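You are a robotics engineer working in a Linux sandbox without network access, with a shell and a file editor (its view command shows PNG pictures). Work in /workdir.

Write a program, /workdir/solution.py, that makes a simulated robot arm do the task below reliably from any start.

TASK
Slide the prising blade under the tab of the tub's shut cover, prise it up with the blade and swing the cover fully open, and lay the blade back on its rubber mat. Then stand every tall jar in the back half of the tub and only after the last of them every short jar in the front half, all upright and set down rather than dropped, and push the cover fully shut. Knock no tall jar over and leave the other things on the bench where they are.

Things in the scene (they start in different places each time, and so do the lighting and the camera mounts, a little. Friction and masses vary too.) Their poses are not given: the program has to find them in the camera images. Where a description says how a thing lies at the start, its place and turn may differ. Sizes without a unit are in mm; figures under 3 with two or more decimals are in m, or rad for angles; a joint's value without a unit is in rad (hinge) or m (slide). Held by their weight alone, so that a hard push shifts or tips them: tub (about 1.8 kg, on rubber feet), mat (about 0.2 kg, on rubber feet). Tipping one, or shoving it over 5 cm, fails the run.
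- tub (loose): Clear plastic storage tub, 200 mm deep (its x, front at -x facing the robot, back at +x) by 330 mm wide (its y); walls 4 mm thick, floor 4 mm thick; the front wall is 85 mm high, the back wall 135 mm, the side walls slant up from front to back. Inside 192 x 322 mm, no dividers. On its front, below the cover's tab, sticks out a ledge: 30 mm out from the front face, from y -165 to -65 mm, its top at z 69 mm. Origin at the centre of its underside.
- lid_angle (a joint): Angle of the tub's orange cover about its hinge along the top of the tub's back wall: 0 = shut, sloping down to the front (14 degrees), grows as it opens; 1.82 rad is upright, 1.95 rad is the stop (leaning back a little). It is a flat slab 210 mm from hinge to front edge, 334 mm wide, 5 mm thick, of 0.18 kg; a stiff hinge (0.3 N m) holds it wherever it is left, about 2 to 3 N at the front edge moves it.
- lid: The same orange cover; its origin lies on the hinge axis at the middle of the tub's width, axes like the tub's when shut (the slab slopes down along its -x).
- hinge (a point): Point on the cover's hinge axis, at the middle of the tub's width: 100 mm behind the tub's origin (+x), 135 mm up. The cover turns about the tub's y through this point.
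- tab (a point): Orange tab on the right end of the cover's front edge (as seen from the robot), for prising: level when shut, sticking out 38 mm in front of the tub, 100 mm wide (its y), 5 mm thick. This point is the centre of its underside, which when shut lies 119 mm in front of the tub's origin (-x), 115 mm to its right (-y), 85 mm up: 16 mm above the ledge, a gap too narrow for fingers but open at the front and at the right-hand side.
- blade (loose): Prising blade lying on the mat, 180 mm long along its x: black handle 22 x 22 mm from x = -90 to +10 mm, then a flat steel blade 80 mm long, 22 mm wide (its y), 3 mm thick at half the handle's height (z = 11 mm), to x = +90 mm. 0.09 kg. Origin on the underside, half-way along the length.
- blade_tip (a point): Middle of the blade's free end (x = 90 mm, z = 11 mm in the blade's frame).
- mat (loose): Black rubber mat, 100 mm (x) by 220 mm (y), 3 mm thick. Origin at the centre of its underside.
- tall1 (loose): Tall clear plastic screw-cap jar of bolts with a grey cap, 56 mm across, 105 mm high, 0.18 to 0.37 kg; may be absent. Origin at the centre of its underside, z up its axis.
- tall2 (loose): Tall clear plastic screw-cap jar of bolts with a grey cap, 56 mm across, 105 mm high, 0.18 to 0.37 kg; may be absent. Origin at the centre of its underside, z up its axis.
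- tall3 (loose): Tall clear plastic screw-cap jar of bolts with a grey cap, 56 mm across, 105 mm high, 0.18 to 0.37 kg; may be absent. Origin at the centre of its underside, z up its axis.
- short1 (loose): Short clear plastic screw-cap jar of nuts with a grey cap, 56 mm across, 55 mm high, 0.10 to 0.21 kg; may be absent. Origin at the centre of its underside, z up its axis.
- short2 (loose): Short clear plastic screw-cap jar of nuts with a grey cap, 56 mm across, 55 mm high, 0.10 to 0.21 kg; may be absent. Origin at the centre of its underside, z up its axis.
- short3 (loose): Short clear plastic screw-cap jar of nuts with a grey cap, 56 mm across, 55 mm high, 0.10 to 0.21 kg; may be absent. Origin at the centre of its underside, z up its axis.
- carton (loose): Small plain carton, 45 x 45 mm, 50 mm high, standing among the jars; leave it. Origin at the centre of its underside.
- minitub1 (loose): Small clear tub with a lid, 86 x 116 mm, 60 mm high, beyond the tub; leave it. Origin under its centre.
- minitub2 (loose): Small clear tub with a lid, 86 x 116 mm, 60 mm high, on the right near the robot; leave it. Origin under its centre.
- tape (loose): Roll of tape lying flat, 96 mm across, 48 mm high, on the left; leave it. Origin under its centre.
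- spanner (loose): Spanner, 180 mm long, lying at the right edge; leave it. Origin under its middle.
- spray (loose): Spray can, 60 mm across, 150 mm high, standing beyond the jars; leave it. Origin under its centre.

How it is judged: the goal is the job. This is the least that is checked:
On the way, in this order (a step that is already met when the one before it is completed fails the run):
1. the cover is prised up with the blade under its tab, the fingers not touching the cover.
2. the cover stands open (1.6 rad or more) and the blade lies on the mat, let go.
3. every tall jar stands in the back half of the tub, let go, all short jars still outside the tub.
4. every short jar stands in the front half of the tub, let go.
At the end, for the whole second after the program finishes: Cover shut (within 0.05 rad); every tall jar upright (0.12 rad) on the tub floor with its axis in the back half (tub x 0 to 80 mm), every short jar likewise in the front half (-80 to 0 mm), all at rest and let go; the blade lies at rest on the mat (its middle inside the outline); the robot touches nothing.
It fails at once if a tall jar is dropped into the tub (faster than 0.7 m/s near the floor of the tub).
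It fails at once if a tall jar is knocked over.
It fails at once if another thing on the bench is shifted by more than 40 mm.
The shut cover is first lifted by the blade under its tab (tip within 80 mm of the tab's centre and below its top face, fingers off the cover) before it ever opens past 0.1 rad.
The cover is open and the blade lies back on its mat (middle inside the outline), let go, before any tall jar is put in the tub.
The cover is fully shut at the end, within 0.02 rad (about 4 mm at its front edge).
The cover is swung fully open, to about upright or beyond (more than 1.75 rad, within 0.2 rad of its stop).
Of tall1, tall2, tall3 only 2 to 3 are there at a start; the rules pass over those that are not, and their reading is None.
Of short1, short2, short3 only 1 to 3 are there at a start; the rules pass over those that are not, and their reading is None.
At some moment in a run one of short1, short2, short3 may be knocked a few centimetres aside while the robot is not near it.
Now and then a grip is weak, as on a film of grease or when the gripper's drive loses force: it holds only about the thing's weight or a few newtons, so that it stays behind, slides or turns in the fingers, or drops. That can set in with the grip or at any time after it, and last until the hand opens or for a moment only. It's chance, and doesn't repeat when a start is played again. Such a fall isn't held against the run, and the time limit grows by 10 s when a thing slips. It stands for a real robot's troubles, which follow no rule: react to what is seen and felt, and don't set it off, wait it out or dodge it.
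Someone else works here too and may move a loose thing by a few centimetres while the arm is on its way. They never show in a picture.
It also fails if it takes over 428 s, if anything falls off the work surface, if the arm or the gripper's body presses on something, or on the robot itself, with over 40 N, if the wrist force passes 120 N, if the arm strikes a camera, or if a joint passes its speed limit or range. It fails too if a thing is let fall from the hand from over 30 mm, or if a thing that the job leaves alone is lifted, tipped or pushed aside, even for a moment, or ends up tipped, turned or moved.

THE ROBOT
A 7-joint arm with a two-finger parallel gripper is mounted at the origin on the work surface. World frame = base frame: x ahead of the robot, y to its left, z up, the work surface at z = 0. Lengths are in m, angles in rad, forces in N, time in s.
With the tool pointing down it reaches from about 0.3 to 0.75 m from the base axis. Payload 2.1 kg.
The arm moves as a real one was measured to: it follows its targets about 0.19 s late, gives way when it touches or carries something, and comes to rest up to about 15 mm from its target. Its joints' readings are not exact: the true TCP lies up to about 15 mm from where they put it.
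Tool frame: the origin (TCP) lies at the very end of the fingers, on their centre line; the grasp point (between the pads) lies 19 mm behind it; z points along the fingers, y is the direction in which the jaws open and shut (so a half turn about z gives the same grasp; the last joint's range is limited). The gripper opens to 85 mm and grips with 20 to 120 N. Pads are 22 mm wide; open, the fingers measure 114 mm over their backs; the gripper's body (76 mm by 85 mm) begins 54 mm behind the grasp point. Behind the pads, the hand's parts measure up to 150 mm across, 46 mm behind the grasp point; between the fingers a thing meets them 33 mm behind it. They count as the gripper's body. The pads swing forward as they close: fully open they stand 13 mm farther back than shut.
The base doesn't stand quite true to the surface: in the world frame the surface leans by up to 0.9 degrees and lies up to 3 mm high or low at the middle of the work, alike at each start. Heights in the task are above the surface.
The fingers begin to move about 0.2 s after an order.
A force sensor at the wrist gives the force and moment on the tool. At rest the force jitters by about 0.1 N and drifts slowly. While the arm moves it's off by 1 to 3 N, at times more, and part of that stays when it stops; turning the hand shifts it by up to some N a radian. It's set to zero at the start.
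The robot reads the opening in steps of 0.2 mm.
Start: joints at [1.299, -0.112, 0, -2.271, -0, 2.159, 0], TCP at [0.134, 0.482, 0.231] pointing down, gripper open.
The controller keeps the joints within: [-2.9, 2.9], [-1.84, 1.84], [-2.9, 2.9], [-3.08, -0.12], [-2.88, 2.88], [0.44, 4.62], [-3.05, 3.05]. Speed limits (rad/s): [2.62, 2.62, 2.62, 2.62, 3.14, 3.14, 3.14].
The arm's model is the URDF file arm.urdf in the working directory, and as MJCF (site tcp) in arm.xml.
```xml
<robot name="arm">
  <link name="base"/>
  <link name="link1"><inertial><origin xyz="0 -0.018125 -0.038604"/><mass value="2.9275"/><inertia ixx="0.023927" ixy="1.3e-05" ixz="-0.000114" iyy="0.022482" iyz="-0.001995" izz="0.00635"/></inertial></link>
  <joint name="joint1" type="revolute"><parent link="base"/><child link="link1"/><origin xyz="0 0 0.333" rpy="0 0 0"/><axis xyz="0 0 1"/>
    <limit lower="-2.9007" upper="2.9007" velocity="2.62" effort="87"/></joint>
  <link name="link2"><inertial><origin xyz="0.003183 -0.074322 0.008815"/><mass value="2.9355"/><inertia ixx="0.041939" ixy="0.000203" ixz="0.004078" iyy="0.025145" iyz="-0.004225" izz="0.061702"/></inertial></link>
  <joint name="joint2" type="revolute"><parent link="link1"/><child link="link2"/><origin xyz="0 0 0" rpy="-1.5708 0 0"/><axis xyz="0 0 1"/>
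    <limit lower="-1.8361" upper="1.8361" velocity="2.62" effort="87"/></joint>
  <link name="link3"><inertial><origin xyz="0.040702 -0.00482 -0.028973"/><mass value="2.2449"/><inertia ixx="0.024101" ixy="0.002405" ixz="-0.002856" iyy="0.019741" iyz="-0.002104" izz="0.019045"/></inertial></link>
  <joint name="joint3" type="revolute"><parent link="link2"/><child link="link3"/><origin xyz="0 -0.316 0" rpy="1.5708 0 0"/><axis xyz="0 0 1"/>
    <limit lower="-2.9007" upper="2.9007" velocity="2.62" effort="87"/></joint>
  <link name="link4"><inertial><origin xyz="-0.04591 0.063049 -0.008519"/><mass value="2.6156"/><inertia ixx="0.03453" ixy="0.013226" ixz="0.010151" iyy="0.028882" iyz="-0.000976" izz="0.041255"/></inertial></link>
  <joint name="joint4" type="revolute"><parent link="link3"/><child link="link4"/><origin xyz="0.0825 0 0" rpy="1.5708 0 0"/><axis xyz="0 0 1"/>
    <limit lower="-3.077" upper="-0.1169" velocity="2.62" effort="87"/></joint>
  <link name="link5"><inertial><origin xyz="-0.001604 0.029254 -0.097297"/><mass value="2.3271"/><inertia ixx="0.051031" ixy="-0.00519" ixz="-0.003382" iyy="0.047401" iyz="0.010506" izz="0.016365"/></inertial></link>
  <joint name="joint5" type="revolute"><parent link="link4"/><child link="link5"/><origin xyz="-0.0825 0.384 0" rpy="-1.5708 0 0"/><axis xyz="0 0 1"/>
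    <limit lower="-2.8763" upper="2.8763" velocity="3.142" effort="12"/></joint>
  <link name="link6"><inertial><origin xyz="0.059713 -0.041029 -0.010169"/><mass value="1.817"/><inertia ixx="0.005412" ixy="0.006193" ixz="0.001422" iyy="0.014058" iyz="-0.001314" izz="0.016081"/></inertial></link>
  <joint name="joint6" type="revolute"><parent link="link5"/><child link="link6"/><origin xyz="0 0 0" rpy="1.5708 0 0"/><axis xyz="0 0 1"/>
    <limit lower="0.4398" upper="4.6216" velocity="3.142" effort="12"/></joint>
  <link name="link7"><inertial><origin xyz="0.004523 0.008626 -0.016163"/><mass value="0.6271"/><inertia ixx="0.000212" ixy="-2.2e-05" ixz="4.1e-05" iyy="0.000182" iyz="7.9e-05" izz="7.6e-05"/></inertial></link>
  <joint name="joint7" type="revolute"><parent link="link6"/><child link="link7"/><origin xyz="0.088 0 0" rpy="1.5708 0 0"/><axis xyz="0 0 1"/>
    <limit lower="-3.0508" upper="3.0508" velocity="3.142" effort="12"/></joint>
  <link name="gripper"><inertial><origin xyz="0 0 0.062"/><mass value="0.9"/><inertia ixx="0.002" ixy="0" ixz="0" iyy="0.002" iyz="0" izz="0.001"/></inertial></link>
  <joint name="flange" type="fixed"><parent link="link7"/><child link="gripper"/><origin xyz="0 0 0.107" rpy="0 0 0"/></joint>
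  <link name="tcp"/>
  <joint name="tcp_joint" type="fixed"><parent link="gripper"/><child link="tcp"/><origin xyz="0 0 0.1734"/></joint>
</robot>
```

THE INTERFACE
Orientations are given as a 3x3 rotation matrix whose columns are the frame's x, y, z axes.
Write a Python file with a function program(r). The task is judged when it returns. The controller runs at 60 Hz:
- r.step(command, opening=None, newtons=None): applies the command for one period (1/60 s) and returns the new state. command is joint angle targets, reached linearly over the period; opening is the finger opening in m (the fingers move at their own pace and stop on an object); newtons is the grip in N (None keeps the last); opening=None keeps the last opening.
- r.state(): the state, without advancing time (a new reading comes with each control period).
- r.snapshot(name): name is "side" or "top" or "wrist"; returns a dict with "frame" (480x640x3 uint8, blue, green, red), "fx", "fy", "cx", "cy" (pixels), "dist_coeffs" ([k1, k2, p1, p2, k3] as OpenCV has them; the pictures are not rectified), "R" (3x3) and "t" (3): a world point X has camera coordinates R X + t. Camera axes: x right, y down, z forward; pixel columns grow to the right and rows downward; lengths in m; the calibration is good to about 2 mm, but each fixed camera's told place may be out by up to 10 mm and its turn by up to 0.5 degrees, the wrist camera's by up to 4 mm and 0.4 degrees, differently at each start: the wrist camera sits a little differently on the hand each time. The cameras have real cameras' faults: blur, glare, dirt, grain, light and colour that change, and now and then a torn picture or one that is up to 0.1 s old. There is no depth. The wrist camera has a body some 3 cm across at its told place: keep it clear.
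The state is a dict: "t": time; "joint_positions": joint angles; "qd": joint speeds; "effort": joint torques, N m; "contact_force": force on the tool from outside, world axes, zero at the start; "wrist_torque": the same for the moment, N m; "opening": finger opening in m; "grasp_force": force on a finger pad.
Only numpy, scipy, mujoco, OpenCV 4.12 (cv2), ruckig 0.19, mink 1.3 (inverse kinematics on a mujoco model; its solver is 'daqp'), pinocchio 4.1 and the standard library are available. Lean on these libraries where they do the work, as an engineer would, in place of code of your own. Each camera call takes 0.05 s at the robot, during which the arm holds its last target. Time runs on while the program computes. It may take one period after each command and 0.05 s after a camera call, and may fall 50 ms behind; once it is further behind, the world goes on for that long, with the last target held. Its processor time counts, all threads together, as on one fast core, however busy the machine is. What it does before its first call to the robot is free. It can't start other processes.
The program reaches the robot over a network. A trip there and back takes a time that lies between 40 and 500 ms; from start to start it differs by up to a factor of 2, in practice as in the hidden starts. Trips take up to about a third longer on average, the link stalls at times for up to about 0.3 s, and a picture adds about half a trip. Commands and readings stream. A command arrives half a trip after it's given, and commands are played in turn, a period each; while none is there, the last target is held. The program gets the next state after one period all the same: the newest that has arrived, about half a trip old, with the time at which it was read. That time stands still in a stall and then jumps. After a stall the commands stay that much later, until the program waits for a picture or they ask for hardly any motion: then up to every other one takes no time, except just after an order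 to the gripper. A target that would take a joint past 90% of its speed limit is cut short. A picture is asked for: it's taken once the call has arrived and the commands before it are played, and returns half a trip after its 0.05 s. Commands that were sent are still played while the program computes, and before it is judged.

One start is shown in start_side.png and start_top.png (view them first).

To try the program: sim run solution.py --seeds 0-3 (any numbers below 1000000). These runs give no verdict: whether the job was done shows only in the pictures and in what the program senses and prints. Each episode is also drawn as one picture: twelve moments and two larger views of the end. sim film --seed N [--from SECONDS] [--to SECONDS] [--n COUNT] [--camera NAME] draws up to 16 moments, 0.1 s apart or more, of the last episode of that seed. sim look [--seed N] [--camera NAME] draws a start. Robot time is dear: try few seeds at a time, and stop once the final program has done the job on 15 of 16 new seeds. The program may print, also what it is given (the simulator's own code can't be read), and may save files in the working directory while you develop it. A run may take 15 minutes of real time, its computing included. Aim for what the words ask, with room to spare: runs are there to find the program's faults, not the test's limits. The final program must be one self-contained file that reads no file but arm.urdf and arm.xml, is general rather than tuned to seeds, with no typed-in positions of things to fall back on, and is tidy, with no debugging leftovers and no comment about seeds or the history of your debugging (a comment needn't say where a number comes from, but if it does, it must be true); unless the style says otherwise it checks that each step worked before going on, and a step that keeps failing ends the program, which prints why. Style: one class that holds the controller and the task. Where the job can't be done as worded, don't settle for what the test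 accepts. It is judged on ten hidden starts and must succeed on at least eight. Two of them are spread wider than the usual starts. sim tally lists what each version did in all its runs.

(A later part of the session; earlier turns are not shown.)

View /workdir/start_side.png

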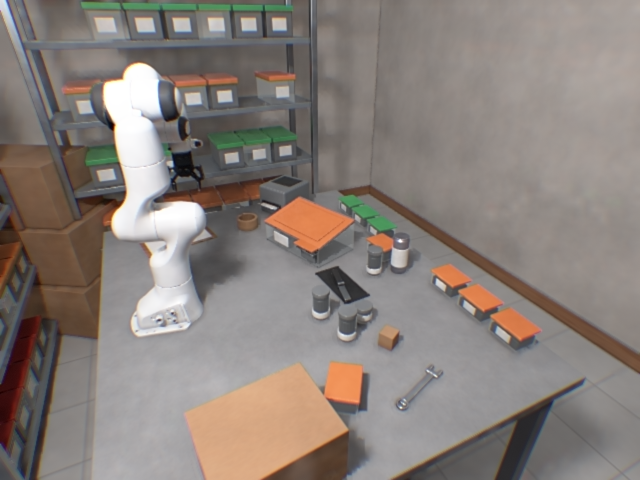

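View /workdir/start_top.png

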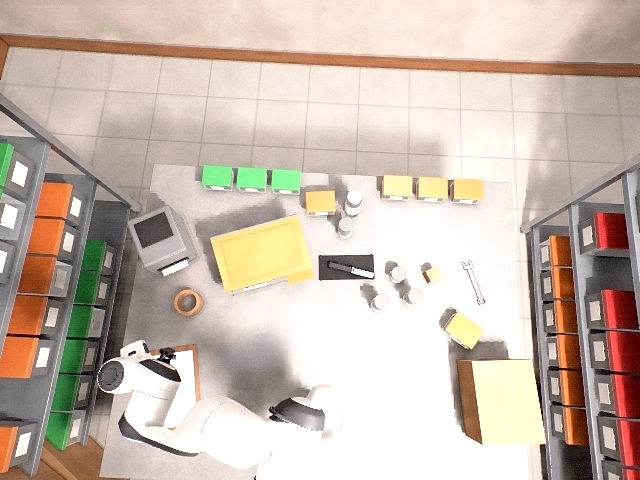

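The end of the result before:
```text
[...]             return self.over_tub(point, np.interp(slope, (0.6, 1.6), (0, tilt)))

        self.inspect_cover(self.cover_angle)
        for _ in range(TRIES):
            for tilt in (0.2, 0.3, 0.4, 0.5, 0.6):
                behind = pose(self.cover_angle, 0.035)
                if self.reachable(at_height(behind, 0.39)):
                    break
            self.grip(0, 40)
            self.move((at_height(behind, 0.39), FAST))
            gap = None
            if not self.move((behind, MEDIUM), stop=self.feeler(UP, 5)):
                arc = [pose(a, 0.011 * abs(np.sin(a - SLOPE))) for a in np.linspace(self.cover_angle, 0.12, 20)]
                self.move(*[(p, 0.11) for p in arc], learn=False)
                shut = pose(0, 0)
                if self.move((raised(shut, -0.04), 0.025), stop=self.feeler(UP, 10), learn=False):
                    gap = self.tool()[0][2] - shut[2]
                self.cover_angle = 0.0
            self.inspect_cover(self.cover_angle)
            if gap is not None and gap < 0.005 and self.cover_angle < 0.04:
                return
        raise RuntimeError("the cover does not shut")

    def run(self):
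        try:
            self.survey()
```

```bash
cd /workdir && python - <<'E'
s=open('solution.py').read()
def rep(a,b,n=1):
    global s
    assert s.count(a)==n,(a,s.count(a))
    s=s.replace(a,b)
rep('''RuntimeError("a jar has slipped from the fingers and is nowhere to be seen standing")''','''RuntimeError(f"a {NAMES[height]} jar is missing: it is nowhere to be seen standing")''')
rep("gap < 0.005 and self.cover_angle < 0.04","gap < 0.005 and self.cover_angle < 0.015")
open('solution.py','w').write(s)
E
sim run solution.py --seeds 300-303
```

```text
seed 300: ran (286.02 s, 10.68 s of it while the program computed)
  peaks (forces smoothed over 0.04 s; joint_speed as a share of its limit): {'wrist_N': 14.26, 'joint_speed': 0.45}; upsets: ['tub was moved 15 mm at 103.3 s']
  printed:
      24.1 s  found 3 tall and 2 short jars
      86.4 s  the cover stands at 1.96 rad
      87.9 s  the cover is open and the blade lies on its mat
     112.8 s  the tub has been moved
     112.8 s  the jar stands off its place
     128.2 s  a hemmed-in jar was drawn out
     150.3 s  a tall jar stands at x 0.051, y 0.001 in the tub
     176.7 s  a tall jar stands at x 0.051, y 0.088 in the tub
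     203.7 s  a tall jar stands at x 0.053, y -0.086 in the tub
     203.7 s  3 tall jars are stowed
     230.5 s  a short jar stands at x -0.042, y 0.001 in the tub
     258.2 s  a short jar stands at x -0.041, y 0.087 in the tub
     267.2 s  2 short jars are stowed
     271.3 s  the cover stands at 1.96 rad
     284.5 s  the cover stands at 0.00 rad
     284.5 s  done
seed 301: ran (231.62 s, 10.15 s of it while the program computed)
  peaks (forces smoothed over 0.04 s; joint_speed as a share of its limit): {'wrist_N': 20.49, 'joint_speed': 0.45}; upsets: ['tub was moved 23 mm at 92.0 s']
  printed:
      22.3 s  found 2 tall and 3 short jars
      80.1 s  the cover stands at 1.96 rad
      81.6 s  the cover is open and the blade lies on its mat
      93.3 s  the tub has been moved
     103.8 s  a tall jar stands at x 0.050, y -0.001 in the tub
     130.6 s  a tall jar stands at x 0.049, y 0.084 in the tub
     138.9 s  2 tall jars are stowed
     162.8 s  a short jar stands at x -0.048, y -0.002 in the tub
     189.0 s  a short jar stands at x -0.047, y 0.084 in the tub
     214.9 s  a short jar stands at x -0.044, y -0.087 in the tub
     214.9 s  3 short jars are stowed
     216.6 s  the cover stands at 1.96 rad
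     230.1 s  the cover stands at 0.00 rad
     230.1 s  done
seed 302: ran (254.63 s, 10.32 s of it while the program computed)
  peaks (forces smoothed over 0.04 s; joint_speed as a share of its limit): {'wrist_N': 20.95, 'joint_speed': 0.45}; upsets: ['tub was moved 35 mm at 102.6 s']
  printed:
      22.1 s  found 3 tall and 3 short jars
      79.5 s  the cover stands at 1.96 rad
      81.0 s  the cover is open and the blade lies on its mat
      90.0 s  the grip on the jar is no good
     103.9 s  the tub has been moved
     114.0 s  a tall jar stands at x 0.050, y 0.000 in the tub
     138.6 s  a tall jar stands at x 0.051, y 0.086 in the tub
     163.6 s  a tall jar stands at x 0.050, y -0.087 in the tub
     163.6 s  3 tall jars are stowed
     189.0 s  a short jar stands at x -0.045, y 0.001 in the tub
     213.6 s  a short jar stands at x -0.044, y 0.085 in the tub
     238.6 s  a short jar stands at x -0.045, y -0.086 in the tub
     238.6 s  3 short jars are stowed
     240.2 s  the cover stands at 1.95 rad
     253.2 s  the cover stands at 0.00 rad
     253.2 s  done
seed 303: ran (292.79 s, 14.98 s of it while the program computed)
  peaks (forces smoothed over 0.04 s; joint_speed as a share of its limit): {'wrist_N': 18.35, 'joint_speed': 0.45}; upsets: ['short3 knocked at 58.9 s']
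  printed:
      21.9 s  found 3 tall and 3 short jars
      48.1 s  the blade did not go under the tab
      55.8 s  the blade did not go under the tab
      63.3 s  the blade did not go under the tab
      80.8 s  the cover stands at 0.00 rad
     133.2 s  the cover stands at 1.94 rad
     134.7 s  the cover is open and the blade lies on its mat
     156.4 s  a tall jar stands at x 0.050, y -0.001 in the tub
     179.1 s  a tall jar stands at x 0.053, y 0.084 in the tub
     203.7 s  a tall jar stands at x 0.054, y -0.090 in the tub
     203.7 s  3 tall jars are stowed
     228.0 s  a short jar stands at x -0.043, y -0.001 in the tub
     252.4 s  a short jar stands at x -0.042, y 0.086 in the tub
     277.0 s  a short jar stands at x -0.043, y -0.088 in the tub
     277.0 s  3 short jars are stowed
     278.7 s  the cover stands at 1.93 rad
     291.3 s  the cover stands at 0.00 rad
     291.3 s  done
seed 300 drawn, picture: /workdir/pics/film_46_300.png
seed 301 drawn, picture: /workdir/pics/film_46_301.png
seed 302 drawn, picture: /workdir/pics/film_46_302.png
seed 303 drawn, picture: /workdir/pics/film_46_303.png
4 run
```

```bash
cd /workdir && (cat dev/debug_version.py dev/rec.py; echo "TubTask.stow=lambda s,h:None; TubTask.shut_cover=lambda s:None") > dev/run.py; sim run dev/run.py --seeds 303
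```

```text
seed 303: ran (94.15 s, 10.98 s of it while the program computed)
  peaks (forces smoothed over 0.04 s; joint_speed as a share of its limit): {'wrist_N': 7.56, 'joint_speed': 0.45}; upsets: ['short3 knocked at 58.9 s']
  printed:
      21.9 s  # caps [(array([ 0.614, -0.354,  0.055]), 1.61), (array([ 0.803, -0.15 ,  0.15 ]), 1.54), (array([ 0.574, -0.203,  0.105]), 1.5), (array([ 0.612, -0.071,  0.105]), 1.49), (array([ 0.507, -0.357,  0.105]), 1.44), (array([ 0.396, -0.329,  0.055]), 1.37), (array([ 0.667, -0.208,  0.055]), 1.37)]
      21.9 s  found 3 tall and 3 short jars
      28.8 s  # mat [ 0.0001 -0.0007  0.      0.0006]
      28.8 s  # blade [ 0.474  -0.1206  0.0035  4.7938] 0.054 0 clearance 0.029009507746905416
      32.8 s  # close [-0.      0.0004 -0.0003]
      35.5 s  # at [ 0.0003 -0.0001  0.0011  0.0002 -0.0001]
      37.1 s  # in hand [-0.0001 -0.0005 -0.0011 -0.0071] 1.0 28.336077332496643
      37.1 s  the blade has slipped
      38.6 s  # laid True [ 0.0035 -0.0008 -0.0017  0.0002 -0.003 ]
      42.4 s  # mat [ 0.0002 -0.0001  0.      0.0002]
      42.4 s  # blade on mat at [-0.0008 -0.004   0.0035]
      42.4 s  # blade [ 0.4777 -0.1212  0.0035  4.7924] 0.054 0 clearance 0.025379608342869307
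      46.5 s  # close [-0.0001  0.     -0.0005]
      49.1 s  # at [0.0001 0.     0.001  0.0002 0.0001]
      50.7 s  # in hand [ 0.     -0.0004 -0.0012 -0.002 ] 1.0 100.09286284446716
      55.6 s  # in hand [-0.0018 -0.0013 -0.0029  0.0411] 0.9696969696969697 99.41312670707703
      55.6 s  # tub [ 0.0016  0.0007  0.     -0.0078] 0.0028713039123671015
      59.8 s  # touch True 0.0014962383669071821
      65.7 s  # inserted True [-0.1058 -0.1191  0.0739] 0.0012730794494364844
      68.7 s  # in hand [-0.0013 -0.0008 -0.0025  0.038 ] 0.9242424242424242 99.13868308067322
      72.0 s  # in hand [-0.0012 -0.0007 -0.002   0.0396] 1.0 99.29766297340393
      75.7 s  # in hand [-0.0013 -0.0009 -0.0019  0.0413] 0.9848484848484849 99.4601047039032
      75.7 s  # swung [ 0.1232 -0.1209  0.3447] [ 0.128  -0.12    0.3452]
      78.7 s  # mat None
      78.7 s  # in hand [-0.0016 -0.0008 -0.003   0.0388] 0.9696969696969697 99.40061330795288
      82.7 s  # laid True [ 0.0006 -0.0004  0.0017  0.     -0.0001]
      86.5 s  # mat [0.0002 0.001  0.     0.0001]
      86.5 s  # blade on mat at [ 0.0007 -0.0012  0.0036]
      91.2 s  # tub [-0.0012 -0.007   0.      0.0149] 1.9352720635817469
      91.2 s  the cover stands at 1.94 rad
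      92.7 s  done
    saved 34
seed 303 drawn, picture: /workdir/pics/film_47_303.png
1 run
```

View /workdir/pics/film_46_303.png

```bash
cd /workdir && sim film --seed 302 --from 236 --to 254 --n 8 --camera side; sim film --seed 300 --from 100 --to 130 --n 12 --camera wrist
```

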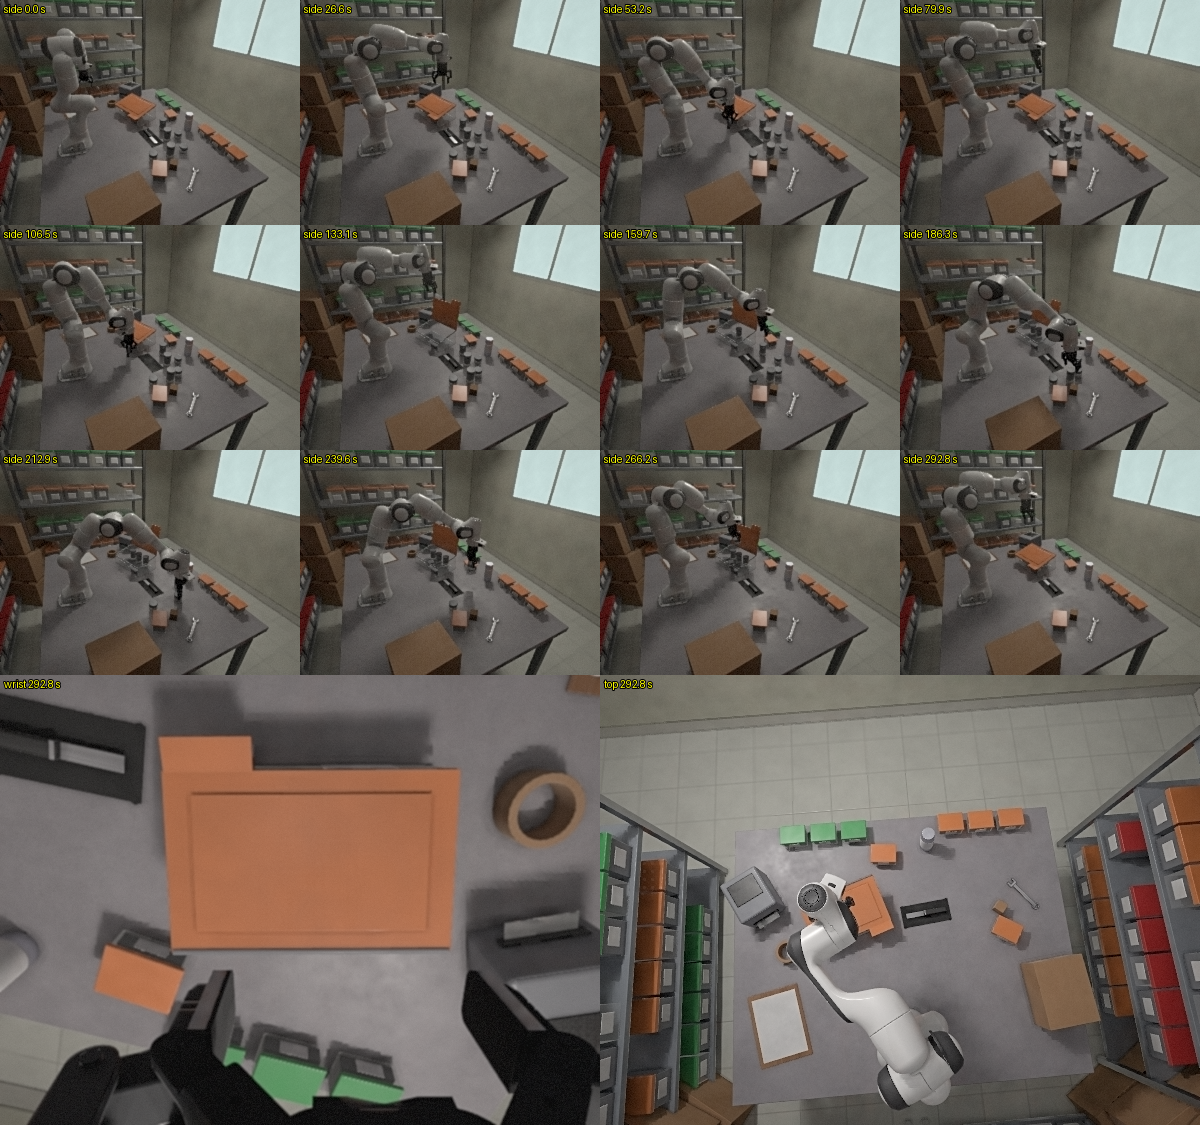

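```text
picture: /workdir/pics/part_0_302.png
picture: /workdir/pics/part_1_300.png
```

View /workdir/pics/part_1_300.png

```bash
cd /workdir && sim run solution.py --seeds 304-307
```

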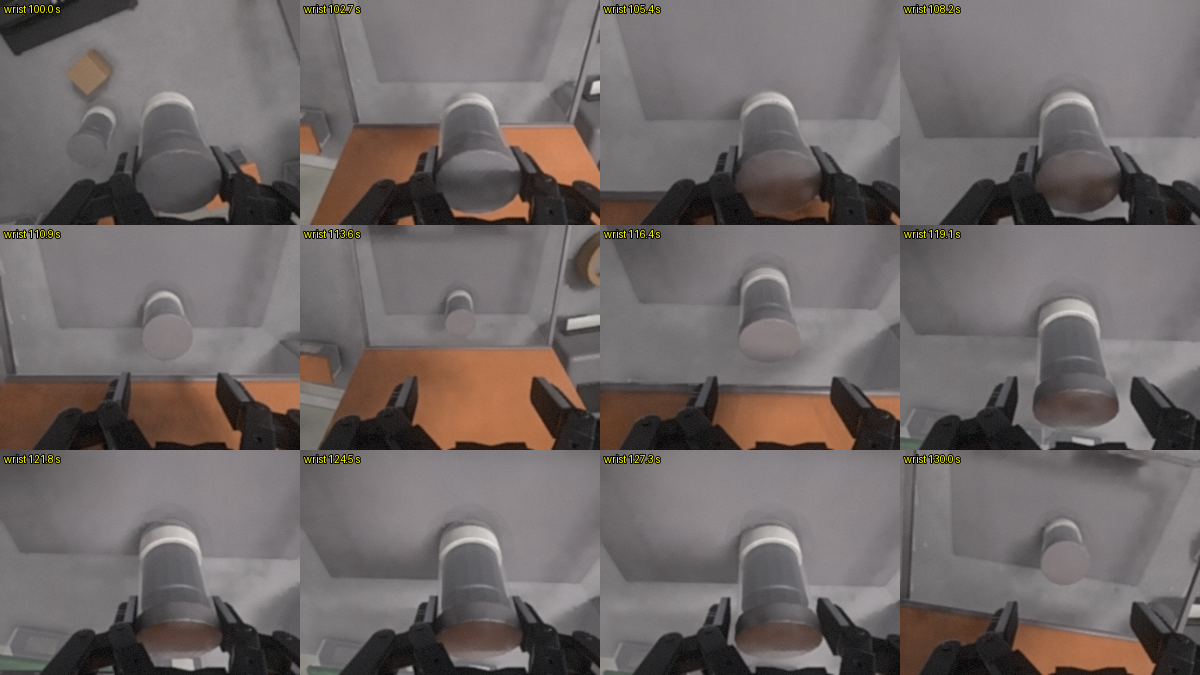

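```text
seed 304: ran (198.77 s, 9.73 s of it while the program computed)
  peaks (forces smoothed over 0.04 s; joint_speed as a share of its limit): {'wrist_N': 19.33, 'joint_speed': 0.45}
  printed:
      23.1 s  found 2 tall and 1 short jars
      80.5 s  the cover stands at 1.93 rad
      82.0 s  the cover is open and the blade lies on its mat
      90.4 s  the grip on the jar is no good
     115.1 s  a tall jar stands at x 0.051, y -0.002 in the tub
     139.9 s  a tall jar stands at x 0.049, y 0.084 in the tub
     148.3 s  2 tall jars are stowed
     172.1 s  a short jar stands at x -0.042, y -0.001 in the tub
     180.5 s  1 short jars are stowed
     184.2 s  the cover stands at 1.93 rad
     197.3 s  the cover stands at 0.00 rad
     197.3 s  done
seed 305: ran (271.6 s, 10.23 s of it while the program computed)
  peaks (forces smoothed over 0.04 s; joint_speed as a share of its limit): {'wrist_N': 22.93, 'joint_speed': 0.45}; upsets: ['short1 knocked at 19.4 s', 'tub was moved 32 mm at 49.5 s']
  printed:
      23.7 s  found 3 tall and 3 short jars
      83.6 s  the tub has been moved
      83.6 s  the cover stands at 1.96 rad
      84.9 s  the cover is open and the blade lies on its mat
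     109.3 s  a tall jar stands at x 0.050, y -0.001 in the tub
     137.6 s  a tall jar stands at x 0.049, y 0.085 in the tub
     148.3 s  the grip on the jar is no good
     173.6 s  a tall jar stands at x 0.051, y -0.088 in the tub
     173.6 s  3 tall jars are stowed
     200.3 s  a short jar stands at x -0.046, y -0.001 in the tub
     227.4 s  a short jar stands at x -0.046, y 0.084 in the tub
     254.5 s  a short jar stands at x -0.042, y -0.087 in the tub
     254.5 s  3 short jars are stowed
     256.3 s  the cover stands at 1.96 rad
     270.1 s  the cover stands at 0.00 rad
     270.1 s  done
seed 306: ran (255.25 s, 10.42 s of it while the program computed)
  peaks (forces smoothed over 0.04 s; joint_speed as a share of its limit): {'wrist_N': 19.76, 'joint_speed': 0.45}; upsets: ['tub was moved 31 mm at 47.1 s']
  printed:
      23.2 s  found 3 tall and 2 short jars
      51.6 s  the blade did not go under the tab
      54.4 s  the tub has been moved
      91.7 s  the cover stands at 1.96 rad
      93.2 s  the cover is open and the blade lies on its mat
     116.7 s  a tall jar stands at x 0.054, y -0.001 in the tub
     141.9 s  a tall jar stands at x 0.052, y 0.085 in the tub
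     167.6 s  a tall jar stands at x 0.051, y -0.088 in the tub
     167.6 s  3 tall jars are stowed
     178.4 s  the grip on the jar is no good
     203.8 s  a short jar stands at x -0.042, y -0.002 in the tub
     228.6 s  a short jar stands at x -0.041, y 0.085 in the tub
     237.2 s  2 short jars are stowed
     240.7 s  the cover stands at 1.96 rad
     253.7 s  the cover stands at 0.00 rad
     253.7 s  done
seed 307: ran (220.97 s, 10.09 s of it while the program computed)
  peaks (forces smoothed over 0.04 s; joint_speed as a share of its limit): {'wrist_N': 18.66, 'joint_speed': 0.45}
  printed:
      23.0 s  found 2 tall and 2 short jars
      82.0 s  the cover stands at 1.96 rad
      83.4 s  the cover is open and the blade lies on its mat
     107.6 s  a tall jar stands at x 0.051, y -0.000 in the tub
     134.5 s  a tall jar stands at x 0.049, y 0.085 in the tub
     143.2 s  2 tall jars are stowed
     167.6 s  a short jar stands at x -0.047, y -0.003 in the tub
     193.8 s  a short jar stands at x -0.044, y 0.085 in the tub
     202.4 s  2 short jars are stowed
     206.1 s  the cover stands at 1.96 rad
     219.5 s  the cover stands at 0.00 rad
     219.5 s  done
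seed 304 drawn, picture: /workdir/pics/film_51_304.png
seed 305 drawn, picture: /workdir/pics/film_51_305.png
seed 306 drawn, picture: /workdir/pics/film_51_306.png
seed 307 drawn, picture: /workdir/pics/film_51_307.png
4 run
```

```bash
cd /workdir && sim run solution.py --seeds 308-311
```

```text
seed 308: ran (52.7 s, 7.99 s of it while the program computed)
  peaks (forces smoothed over 0.04 s; joint_speed as a share of its limit): {'wrist_N': 19.93, 'joint_speed': 0.45}; upsets: ['short2 knocked at 15.2 s']
  printed:
      23.9 s  found 3 tall and 0 short jars
      41.9 s  the blade has slipped
      49.6 s  stopped: the blade has fallen on its side and does not fit under the tab
seed 309: ran (245.8 s, 10.55 s of it while the program computed)
  peaks (forces smoothed over 0.04 s; joint_speed as a share of its limit): {'wrist_N': 19.92, 'joint_speed': 0.45}; upsets: ['short1 knocked at 41.2 s']
  printed:
      21.9 s  found 3 tall and 2 short jars
      79.1 s  the cover stands at 1.96 rad
      80.6 s  the cover is open and the blade lies on its mat
     102.3 s  a tall jar stands at x 0.052, y 0.000 in the tub
     125.3 s  a tall jar stands at x 0.052, y 0.088 in the tub
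     135.3 s  the grip on the jar is no good
     159.1 s  a tall jar stands at x 0.050, y -0.087 in the tub
     159.1 s  3 tall jars are stowed
     183.2 s  a short jar stands at x -0.042, y 0.000 in the tub
     209.0 s  a short jar stands at x -0.041, y 0.087 in the tub
     217.3 s  2 short jars are stowed
     220.8 s  the cover stands at 1.96 rad
     233.6 s  the cover stands at 0.02 rad
     244.3 s  the cover stands at 0.01 rad
     244.3 s  done
seed 310: ran (238.3 s, 10.57 s of it while the program computed)
  peaks (forces smoothed over 0.04 s; joint_speed as a share of its limit): {'wrist_N': 20.29, 'joint_speed': 0.45}
  printed:
      23.9 s  found 2 tall and 3 short jars
      83.0 s  the cover stands at 1.96 rad
      84.5 s  the cover is open and the blade lies on its mat
     108.5 s  a tall jar stands at x 0.052, y 0.000 in the tub
     135.3 s  a tall jar stands at x 0.051, y 0.087 in the tub
     143.8 s  2 tall jars are stowed
     167.8 s  a short jar stands at x -0.045, y 0.000 in the tub
     194.7 s  a short jar stands at x -0.042, y 0.087 in the tub
     221.4 s  a short jar stands at x -0.044, y -0.086 in the tub
     221.4 s  3 short jars are stowed
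     223.2 s  the cover stands at 1.96 rad
     236.8 s  the cover stands at 0.00 rad
     236.8 s  done
seed 311: ran (243.12 s, 12.38 s of it while the program computed)
  peaks (forces smoothed over 0.04 s; joint_speed as a share of its limit): {'wrist_N': 27.45, 'joint_speed': 0.45}; upsets: ['short2 knocked at 50.7 s']
  printed:
      23.8 s  found 3 tall and 1 short jars
      42.1 s  the blade has slipped
     100.4 s  the cover stands at 1.96 rad
     101.9 s  the cover is open and the blade lies on its mat
     126.3 s  a tall jar stands at x 0.052, y -0.001 in the tub
     153.0 s  a tall jar stands at x 0.051, y 0.086 in the tub
     177.5 s  a tall jar stands at x 0.051, y -0.086 in the tub
     177.5 s  3 tall jars are stowed
     190.0 s  the grip on the jar is no good
     215.8 s  a short jar stands at x -0.045, y -0.001 in the tub
     224.6 s  1 short jars are stowed
     228.2 s  the cover stands at 1.96 rad
     241.6 s  the cover stands at 0.01 rad
     241.6 s  done
seed 308 drawn, picture: /workdir/pics/film_55_308.png
seed 309 drawn, picture: /workdir/pics/film_55_309.png
seed 310 drawn, picture: /workdir/pics/film_55_310.png
seed 311 drawn, picture: /workdir/pics/film_55_311.png
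4 run
```

```bash
cd /workdir && sim film --seed 308 --from 36 --to 51 --n 16 --camera wrist; sim film --seed 311 --from 36 --to 51 --n 16 --camera wrist; python -c "
import cv2,numpy as np,glob
a=[cv2.imread(sorted(glob.glob(f'pics/part_*_{s}.png'))[-1]) for s in (308,311)]; cv2.imwrite('pics/m.png',np.hstack(a))"
```

View /workdir/pics/m.png

```text
picture: /workdir/pics/part_2_308.png
picture: /workdir/pics/part_3_311.png
```

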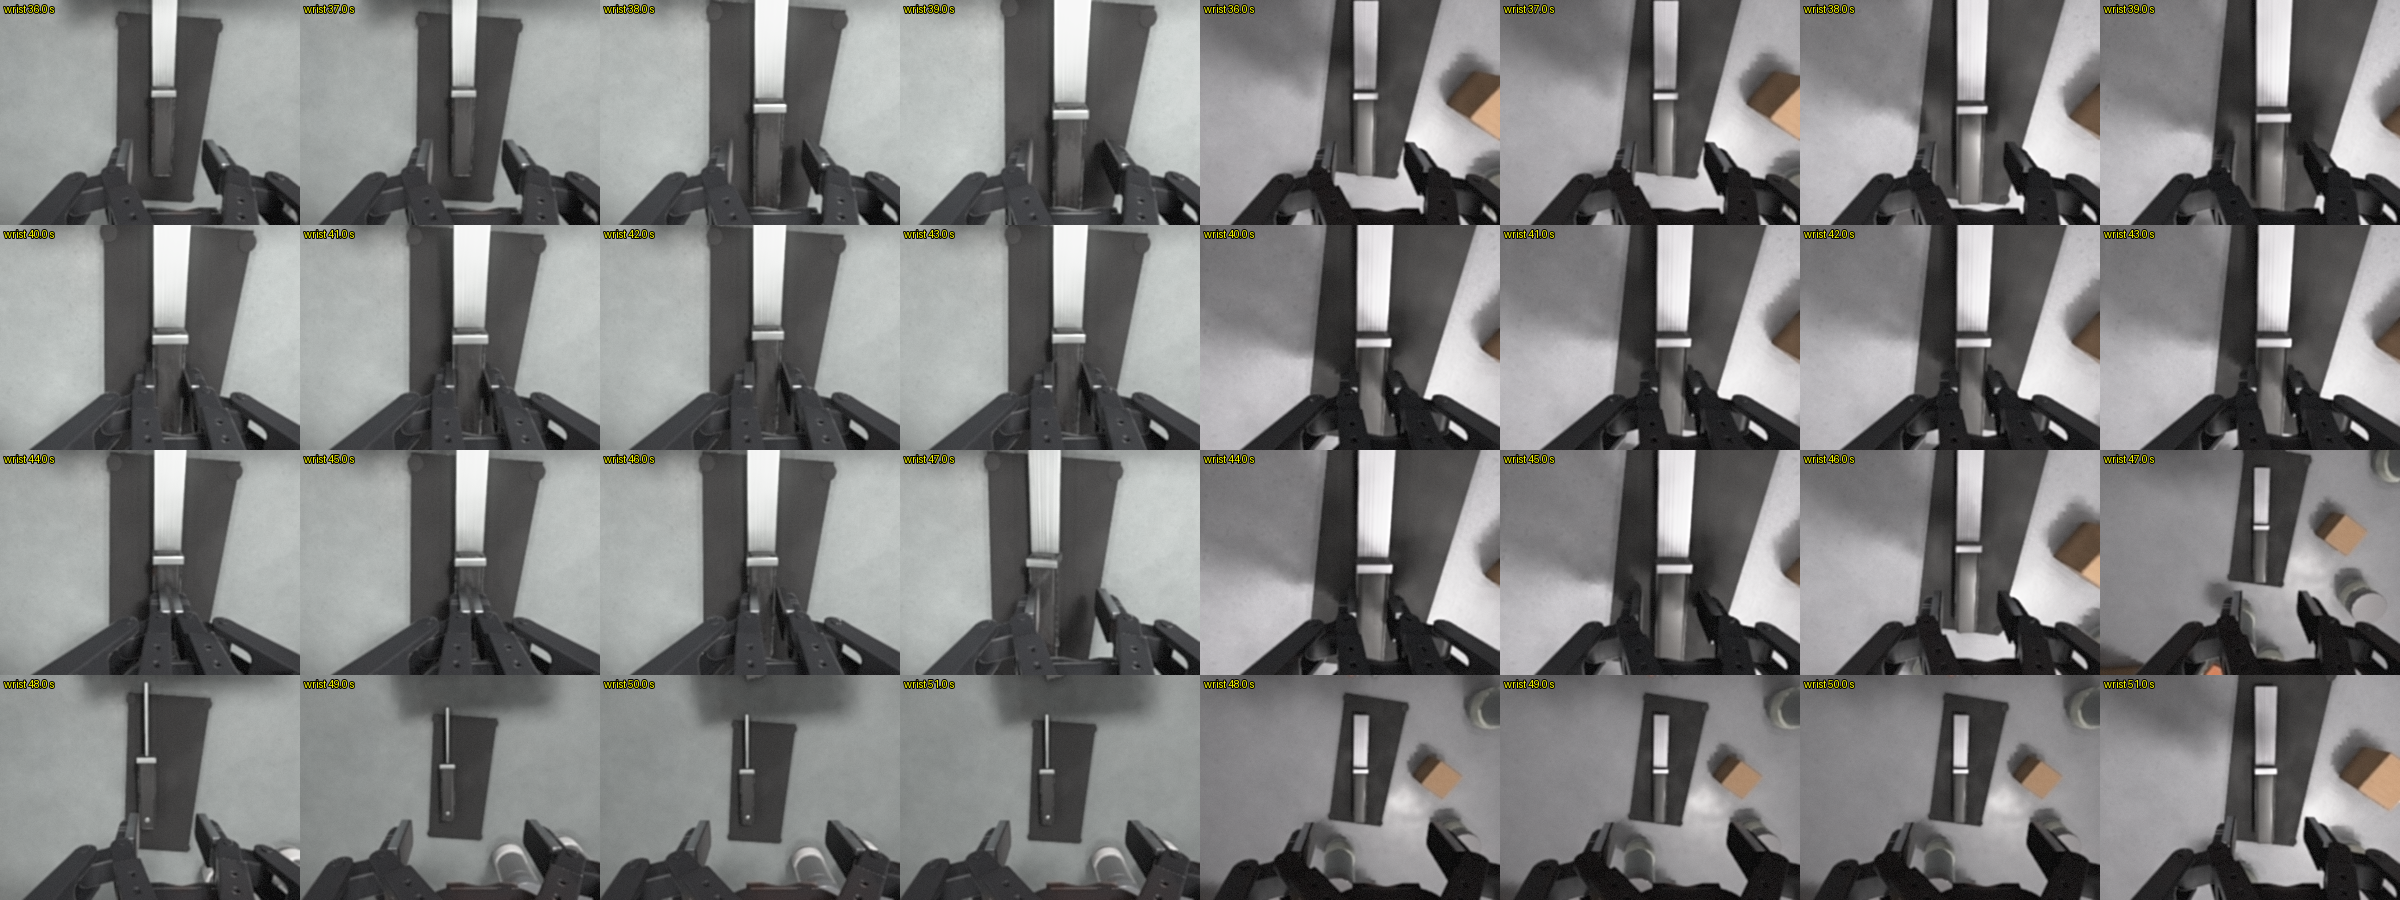

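```bash
cd /workdir && python - <<'E'
s=open('solution.py').read()
def rep(a,b,n=1):
    global s
    assert s.count(a)==n,(a,s.count(a))
    s=s.replace(a,b)
rep('''def blade_shape(half_width, top):
    """The blade's outlines from above, for steel of some width and height: whole, and as seen in the hand."""
''','''def blade_shape(half_width, thickness, stop_x):
    """The blade lying on one of its faces: its outlines from above, whole and as seen in the hand.

    Slid under the shut cover's tab, its tip is stopped at stop_x in the tub's frame."""
    top = BLADE_TIP[2] + thickness / 2
''')
rep('''    return SimpleNamespace(steel=steel, whole=whole, held=np.concatenate([sides[sides[:, 0, 0] < 0.065], collar]))
''','''    return SimpleNamespace(steel=steel, whole=whole, held=np.concatenate([sides[sides[:, 0, 0] < 0.065], collar]),
                           tip=at_height(BLADE_TIP, top), half_width=half_width, thickness=thickness, stop_x=stop_x)
''')
rep("FLAT_BLADE, BLADE_ON_EDGE = blade_shape(0.011, 0.0125), blade_shape(0.0015, 0.022)\n",
"""FLAT_BLADE = blade_shape(0.011, 0.003, -0.100)  # passes over the ledge to the front wall
BLADE_ON_EDGE = blade_shape(0.0015, 0.022, -0.130)  # meets the ledge, which the tab overhangs
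""")
rep("PRISE_POINT = np.array([-0.112, -0.120, 0.077])","PRISE_POINT = np.array([-0.112, -0.120, 0.0785])")
rep("TUB_FLOOR = 0.004\n","TUB_FLOOR, TAB_TOP = 0.004, 0.090\n")
rep("on_tab = PRISE_POINT + (-0.008, 0, 0.0145)","on_tab = at_height(PRISE_POINT - (0.008, 0, 0), TAB_TOP + self.blade_shape.thickness)")
rep('''"""The hand pose that puts the blade's tip at a point of the tub's frame, slanting in from the right."""''','''"""The hand pose that puts the top of the tip at a point of the tub's frame, slanting in from the right."""''')
rep("With the cover shut it goes on until it feels the tub's front wall.","With the cover shut it goes on until it feels the tub.")
rep('''        beyond_wall = self.tip_in_tub()[0] + 0.011 * np.sin(slant) + 0.100
        if shut and stopped and abs(beyond_wall) < 0.007:
            self.tub[:3] += beyond_wall * rot_z''','''        beyond = self.tip_in_tub()[0] + self.blade_shape.half_width * np.sin(slant) - self.blade_shape.stop_x
        if shut and stopped and abs(beyond) < 0.007:
            self.tub[:3] += beyond * rot_z''')
rep('''    def swing_cover(self, start, slant):''','''    def arc_point(self, angle):
        """Where the tip pushes on the cover at an angle; it slides farther under as the cover rises."""
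        first = min(self.blade_shape.stop_x - 0.0015 - PRISE_POINT[0], 0)
        return swung(PRISE_POINT + (np.interp(angle, (0.08, 0.15, 0.5), (first, 0, 0.008)), 0, 0), angle)

    def swing_cover(self, start, slant):''')
rep('''        arc = [swung(PRISE_POINT + (np.interp(a, (0.15, 0.5), (0, 0.008)), 0, 0), a)
               for a in np.linspace(start, COVER_STOP + 0.03, 28)]
''','''        arc = [self.arc_point(angle) for angle in np.linspace(start, COVER_STOP + 0.03, 28)]
''')
rep('''        under = swung(PRISE_POINT, start)
''','''        under = self.arc_point(start)
        if self.cover_angle < AJAR:
            under[0] = self.blade_shape.stop_x - 0.012
''')
rep("shut = self.cover_angle < 0.04","shut = self.cover_angle < AJAR")
rep("COVER_STOP, FULLY_OPEN = 1.95, 1.85","AJAR, FULLY_OPEN, COVER_STOP = 0.04, 1.85, 1.95")
rep("self.tip = (BLADE_TIP - BLADE_GRIP)","self.tip = (self.blade_shape.tip - BLADE_GRIP)")
rep('''            if self.blade_shape is BLADE_ON_EDGE and self.cover_angle < 0.1:
                raise RuntimeError("the blade has fallen on its side and does not fit under the tab")
''','')
rep("self.move((at_height(grasp, 0.025), SLOW), stop=self.grip_is_weak)","self.move((raised(grasp, 0.010), SLOW), stop=self.grip_is_weak)")
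rep("and support > 0.5 and abs(fit[0]) < 0.006 and","and support > 0.5 and np.abs(fit[:3]).max() < 0.006 and")
a=s.index("    def lay_blade"); b=s.index("    def open_cover")
s=s[:a]+'''    def lay_blade(self):
        """Lays the held blade along the middle of the mat, or back where it was if it has hardly been lifted."""
        def merit(way):
            pose = self.blade_grasp(way)
            room = min(hand_clearance(pose, 0.044, self.obstacles(pose), with_blade=True), 0.015)
            return room - 0.1 * np.linalg.norm((way - self.mat)[:2]) - 0.0005 * abs(pose[3] - self.pose_at()[3])

        def aim_at_mat():
            self.blade = max((np.r_[placed(self.mat, (x, y, MAT_TOP)), self.mat[3] + turn]
                              for turn in (np.pi / 2, -np.pi / 2) for x in (0, -0.02, 0.02) for y in (0, -0.02, 0.02)),
                             key=merit)

        carried = self.tool()[0][2] > 0.05
        if carried and self.holds(BLADE_WIDTH):
            self.rise(0.24)
            aim_at_mat()
            self.move((at_height(self.blade_grasp(self.blade), 0.24), FAST))
            view = self.look(BLADE_SHADE)
            self.measure_mat(view)
            aim_at_mat()
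            self.move((at_height(self.blade_grasp(self.blade), 0.04 if self.blade_is_firm(view) else 0.15), 0.15))
            self.settle(0.003)
        elif carried:
            self.say("the blade has dropped")
            self.blade = None
        if self.holds(BLADE_WIDTH):
            self.lower_blade(may_hang=carried)
        if not self.holds(BLADE_WIDTH):
            self.rise(0.06)  # Fingers that open on top of the handle would roll it over.
        self.weight = 0
        self.grip(0.044)
        here = self.pose_at(self.goal)
        self.move((raised(here, 0.02), SLOW), (at_height(here, max(0.19, here[2] + 0.02)), 0.2))

    def lower_blade(self, may_hang):
        """Lowers the blade until it touches. One that hangs tip down is turned level about its tip."""
        def until(pushed):
            return lambda: pushed() or not self.holds(BLADE_WIDTH)

        release = self.blade_grasp(self.blade)
        near = at_height(release, min(0.016, self.pose_at(self.goal)[2]))
        self.move((near, 0.04), (raised(release, -0.012), CREEP), stop=until(self.feeler(UP, 2.0)), learn=False)
        height, length = self.tool()[0][2] - release[2], BLADE_TIP[0] - BLADE_GRIP[0]
        if may_hang and height > 0.015 and self.holds(BLADE_WIDTH):
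            arc = [release + np.r_[rot_z(self.blade[3]) @ (1 - np.cos(a), 0, np.sin(a)) * length, 0, 0]
                   for a in np.linspace(np.arcsin(min(height / length, 0.98)), -0.03, 8)]
            self.move((raised(self.pose_at(self.goal), 0.008), SLOW), (raised(arc[0], 0.008), MEDIUM))
            self.move(*[(p, SLOW) for p in arc], stop=until(self.feeler(UP, 20)), learn=False)

'''+s[b:]
rep("self.cover_angle < 0.015:","self.cover_angle < 0.02:")
open('solution.py','w').write(s)
E
awk 'length>120{print FILENAME": "FNR": "$0}' solution.py
cat > dev/edge.py <<'E'

# dev: roll the blade on its side first, by pressing on its handle and opening
_open=TubTask.open_cover
def _oc(s):
    for i in range(3):
        s.spot_blade()
        print('shape on edge',s.blade_shape is BLADE_ON_EDGE)
        if s.blade_shape is BLADE_ON_EDGE: break
        g=s.blade_grasp(s.blade); side=rot_z(g[3])[:,1]; side=side*np.sign((s.mat-s.blade)[:3]@side)
        s.grip(0,60); a=at_height(g-np.r_[side*.03,0,0],.0215)
        s.move((at_height(a,.06),.2),(a,SLOW)); s.settle(); s.move((a+np.r_[side*.038,0,0],.04)); s.rise(.19)
    _open(s)
TubTask.open_cover=_oc
_su=TubTask.slide_under
def _s(s,*a):
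    r=_su(s,*a); print('slide',r,s.tip_in_tub(),s.tip); return r
TubTask.slide_under=_s
TubTask.stow=lambda s,h:None; TubTask.shut_cover=lambda s:None
E
cat solution.py dev/rec.py dev/edge.py > dev/run.py; sim run dev/run.py --seeds 308-309
```

```text
seed 308: ran (116.74 s, 12.98 s of it while the program computed)
  peaks (forces smoothed over 0.04 s; joint_speed as a share of its limit): {'wrist_N': 8.87, 'joint_speed': 0.45}; upsets: ['short2 knocked at 15.2 s']
  printed:
      23.9 s  found 3 tall and 0 short jars
    shape on edge False
    shape on edge False
    shape on edge False
    slide True [-0.1086 -0.1194  0.0752] [-0.12    0.     -0.0089]
     113.7 s  the cover stands at 1.96 rad
     115.2 s  the cover is open and the blade lies on its mat
     115.2 s  done
    saved 36
seed 309: ran (112.52 s, 14.97 s of it while the program computed)
  peaks (forces smoothed over 0.04 s; joint_speed as a share of its limit): {'wrist_N': 7.13, 'joint_speed': 0.45}; upsets: ['short1 knocked at 41.2 s']
  printed:
      21.9 s  found 3 tall and 2 short jars
    shape on edge False
    shape on edge False
    shape on edge False
    slide True [-0.1062 -0.1191  0.076 ] [-0.12    0.     -0.0005]
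     109.5 s  the cover stands at 1.96 rad
     111.0 s  the cover is open and the blade lies on its mat
     111.0 s  done
    saved 35
seed 308 drawn, picture: /workdir/pics/film_57_308.png
seed 309 drawn, picture: /workdir/pics/film_57_309.png
2 run
```

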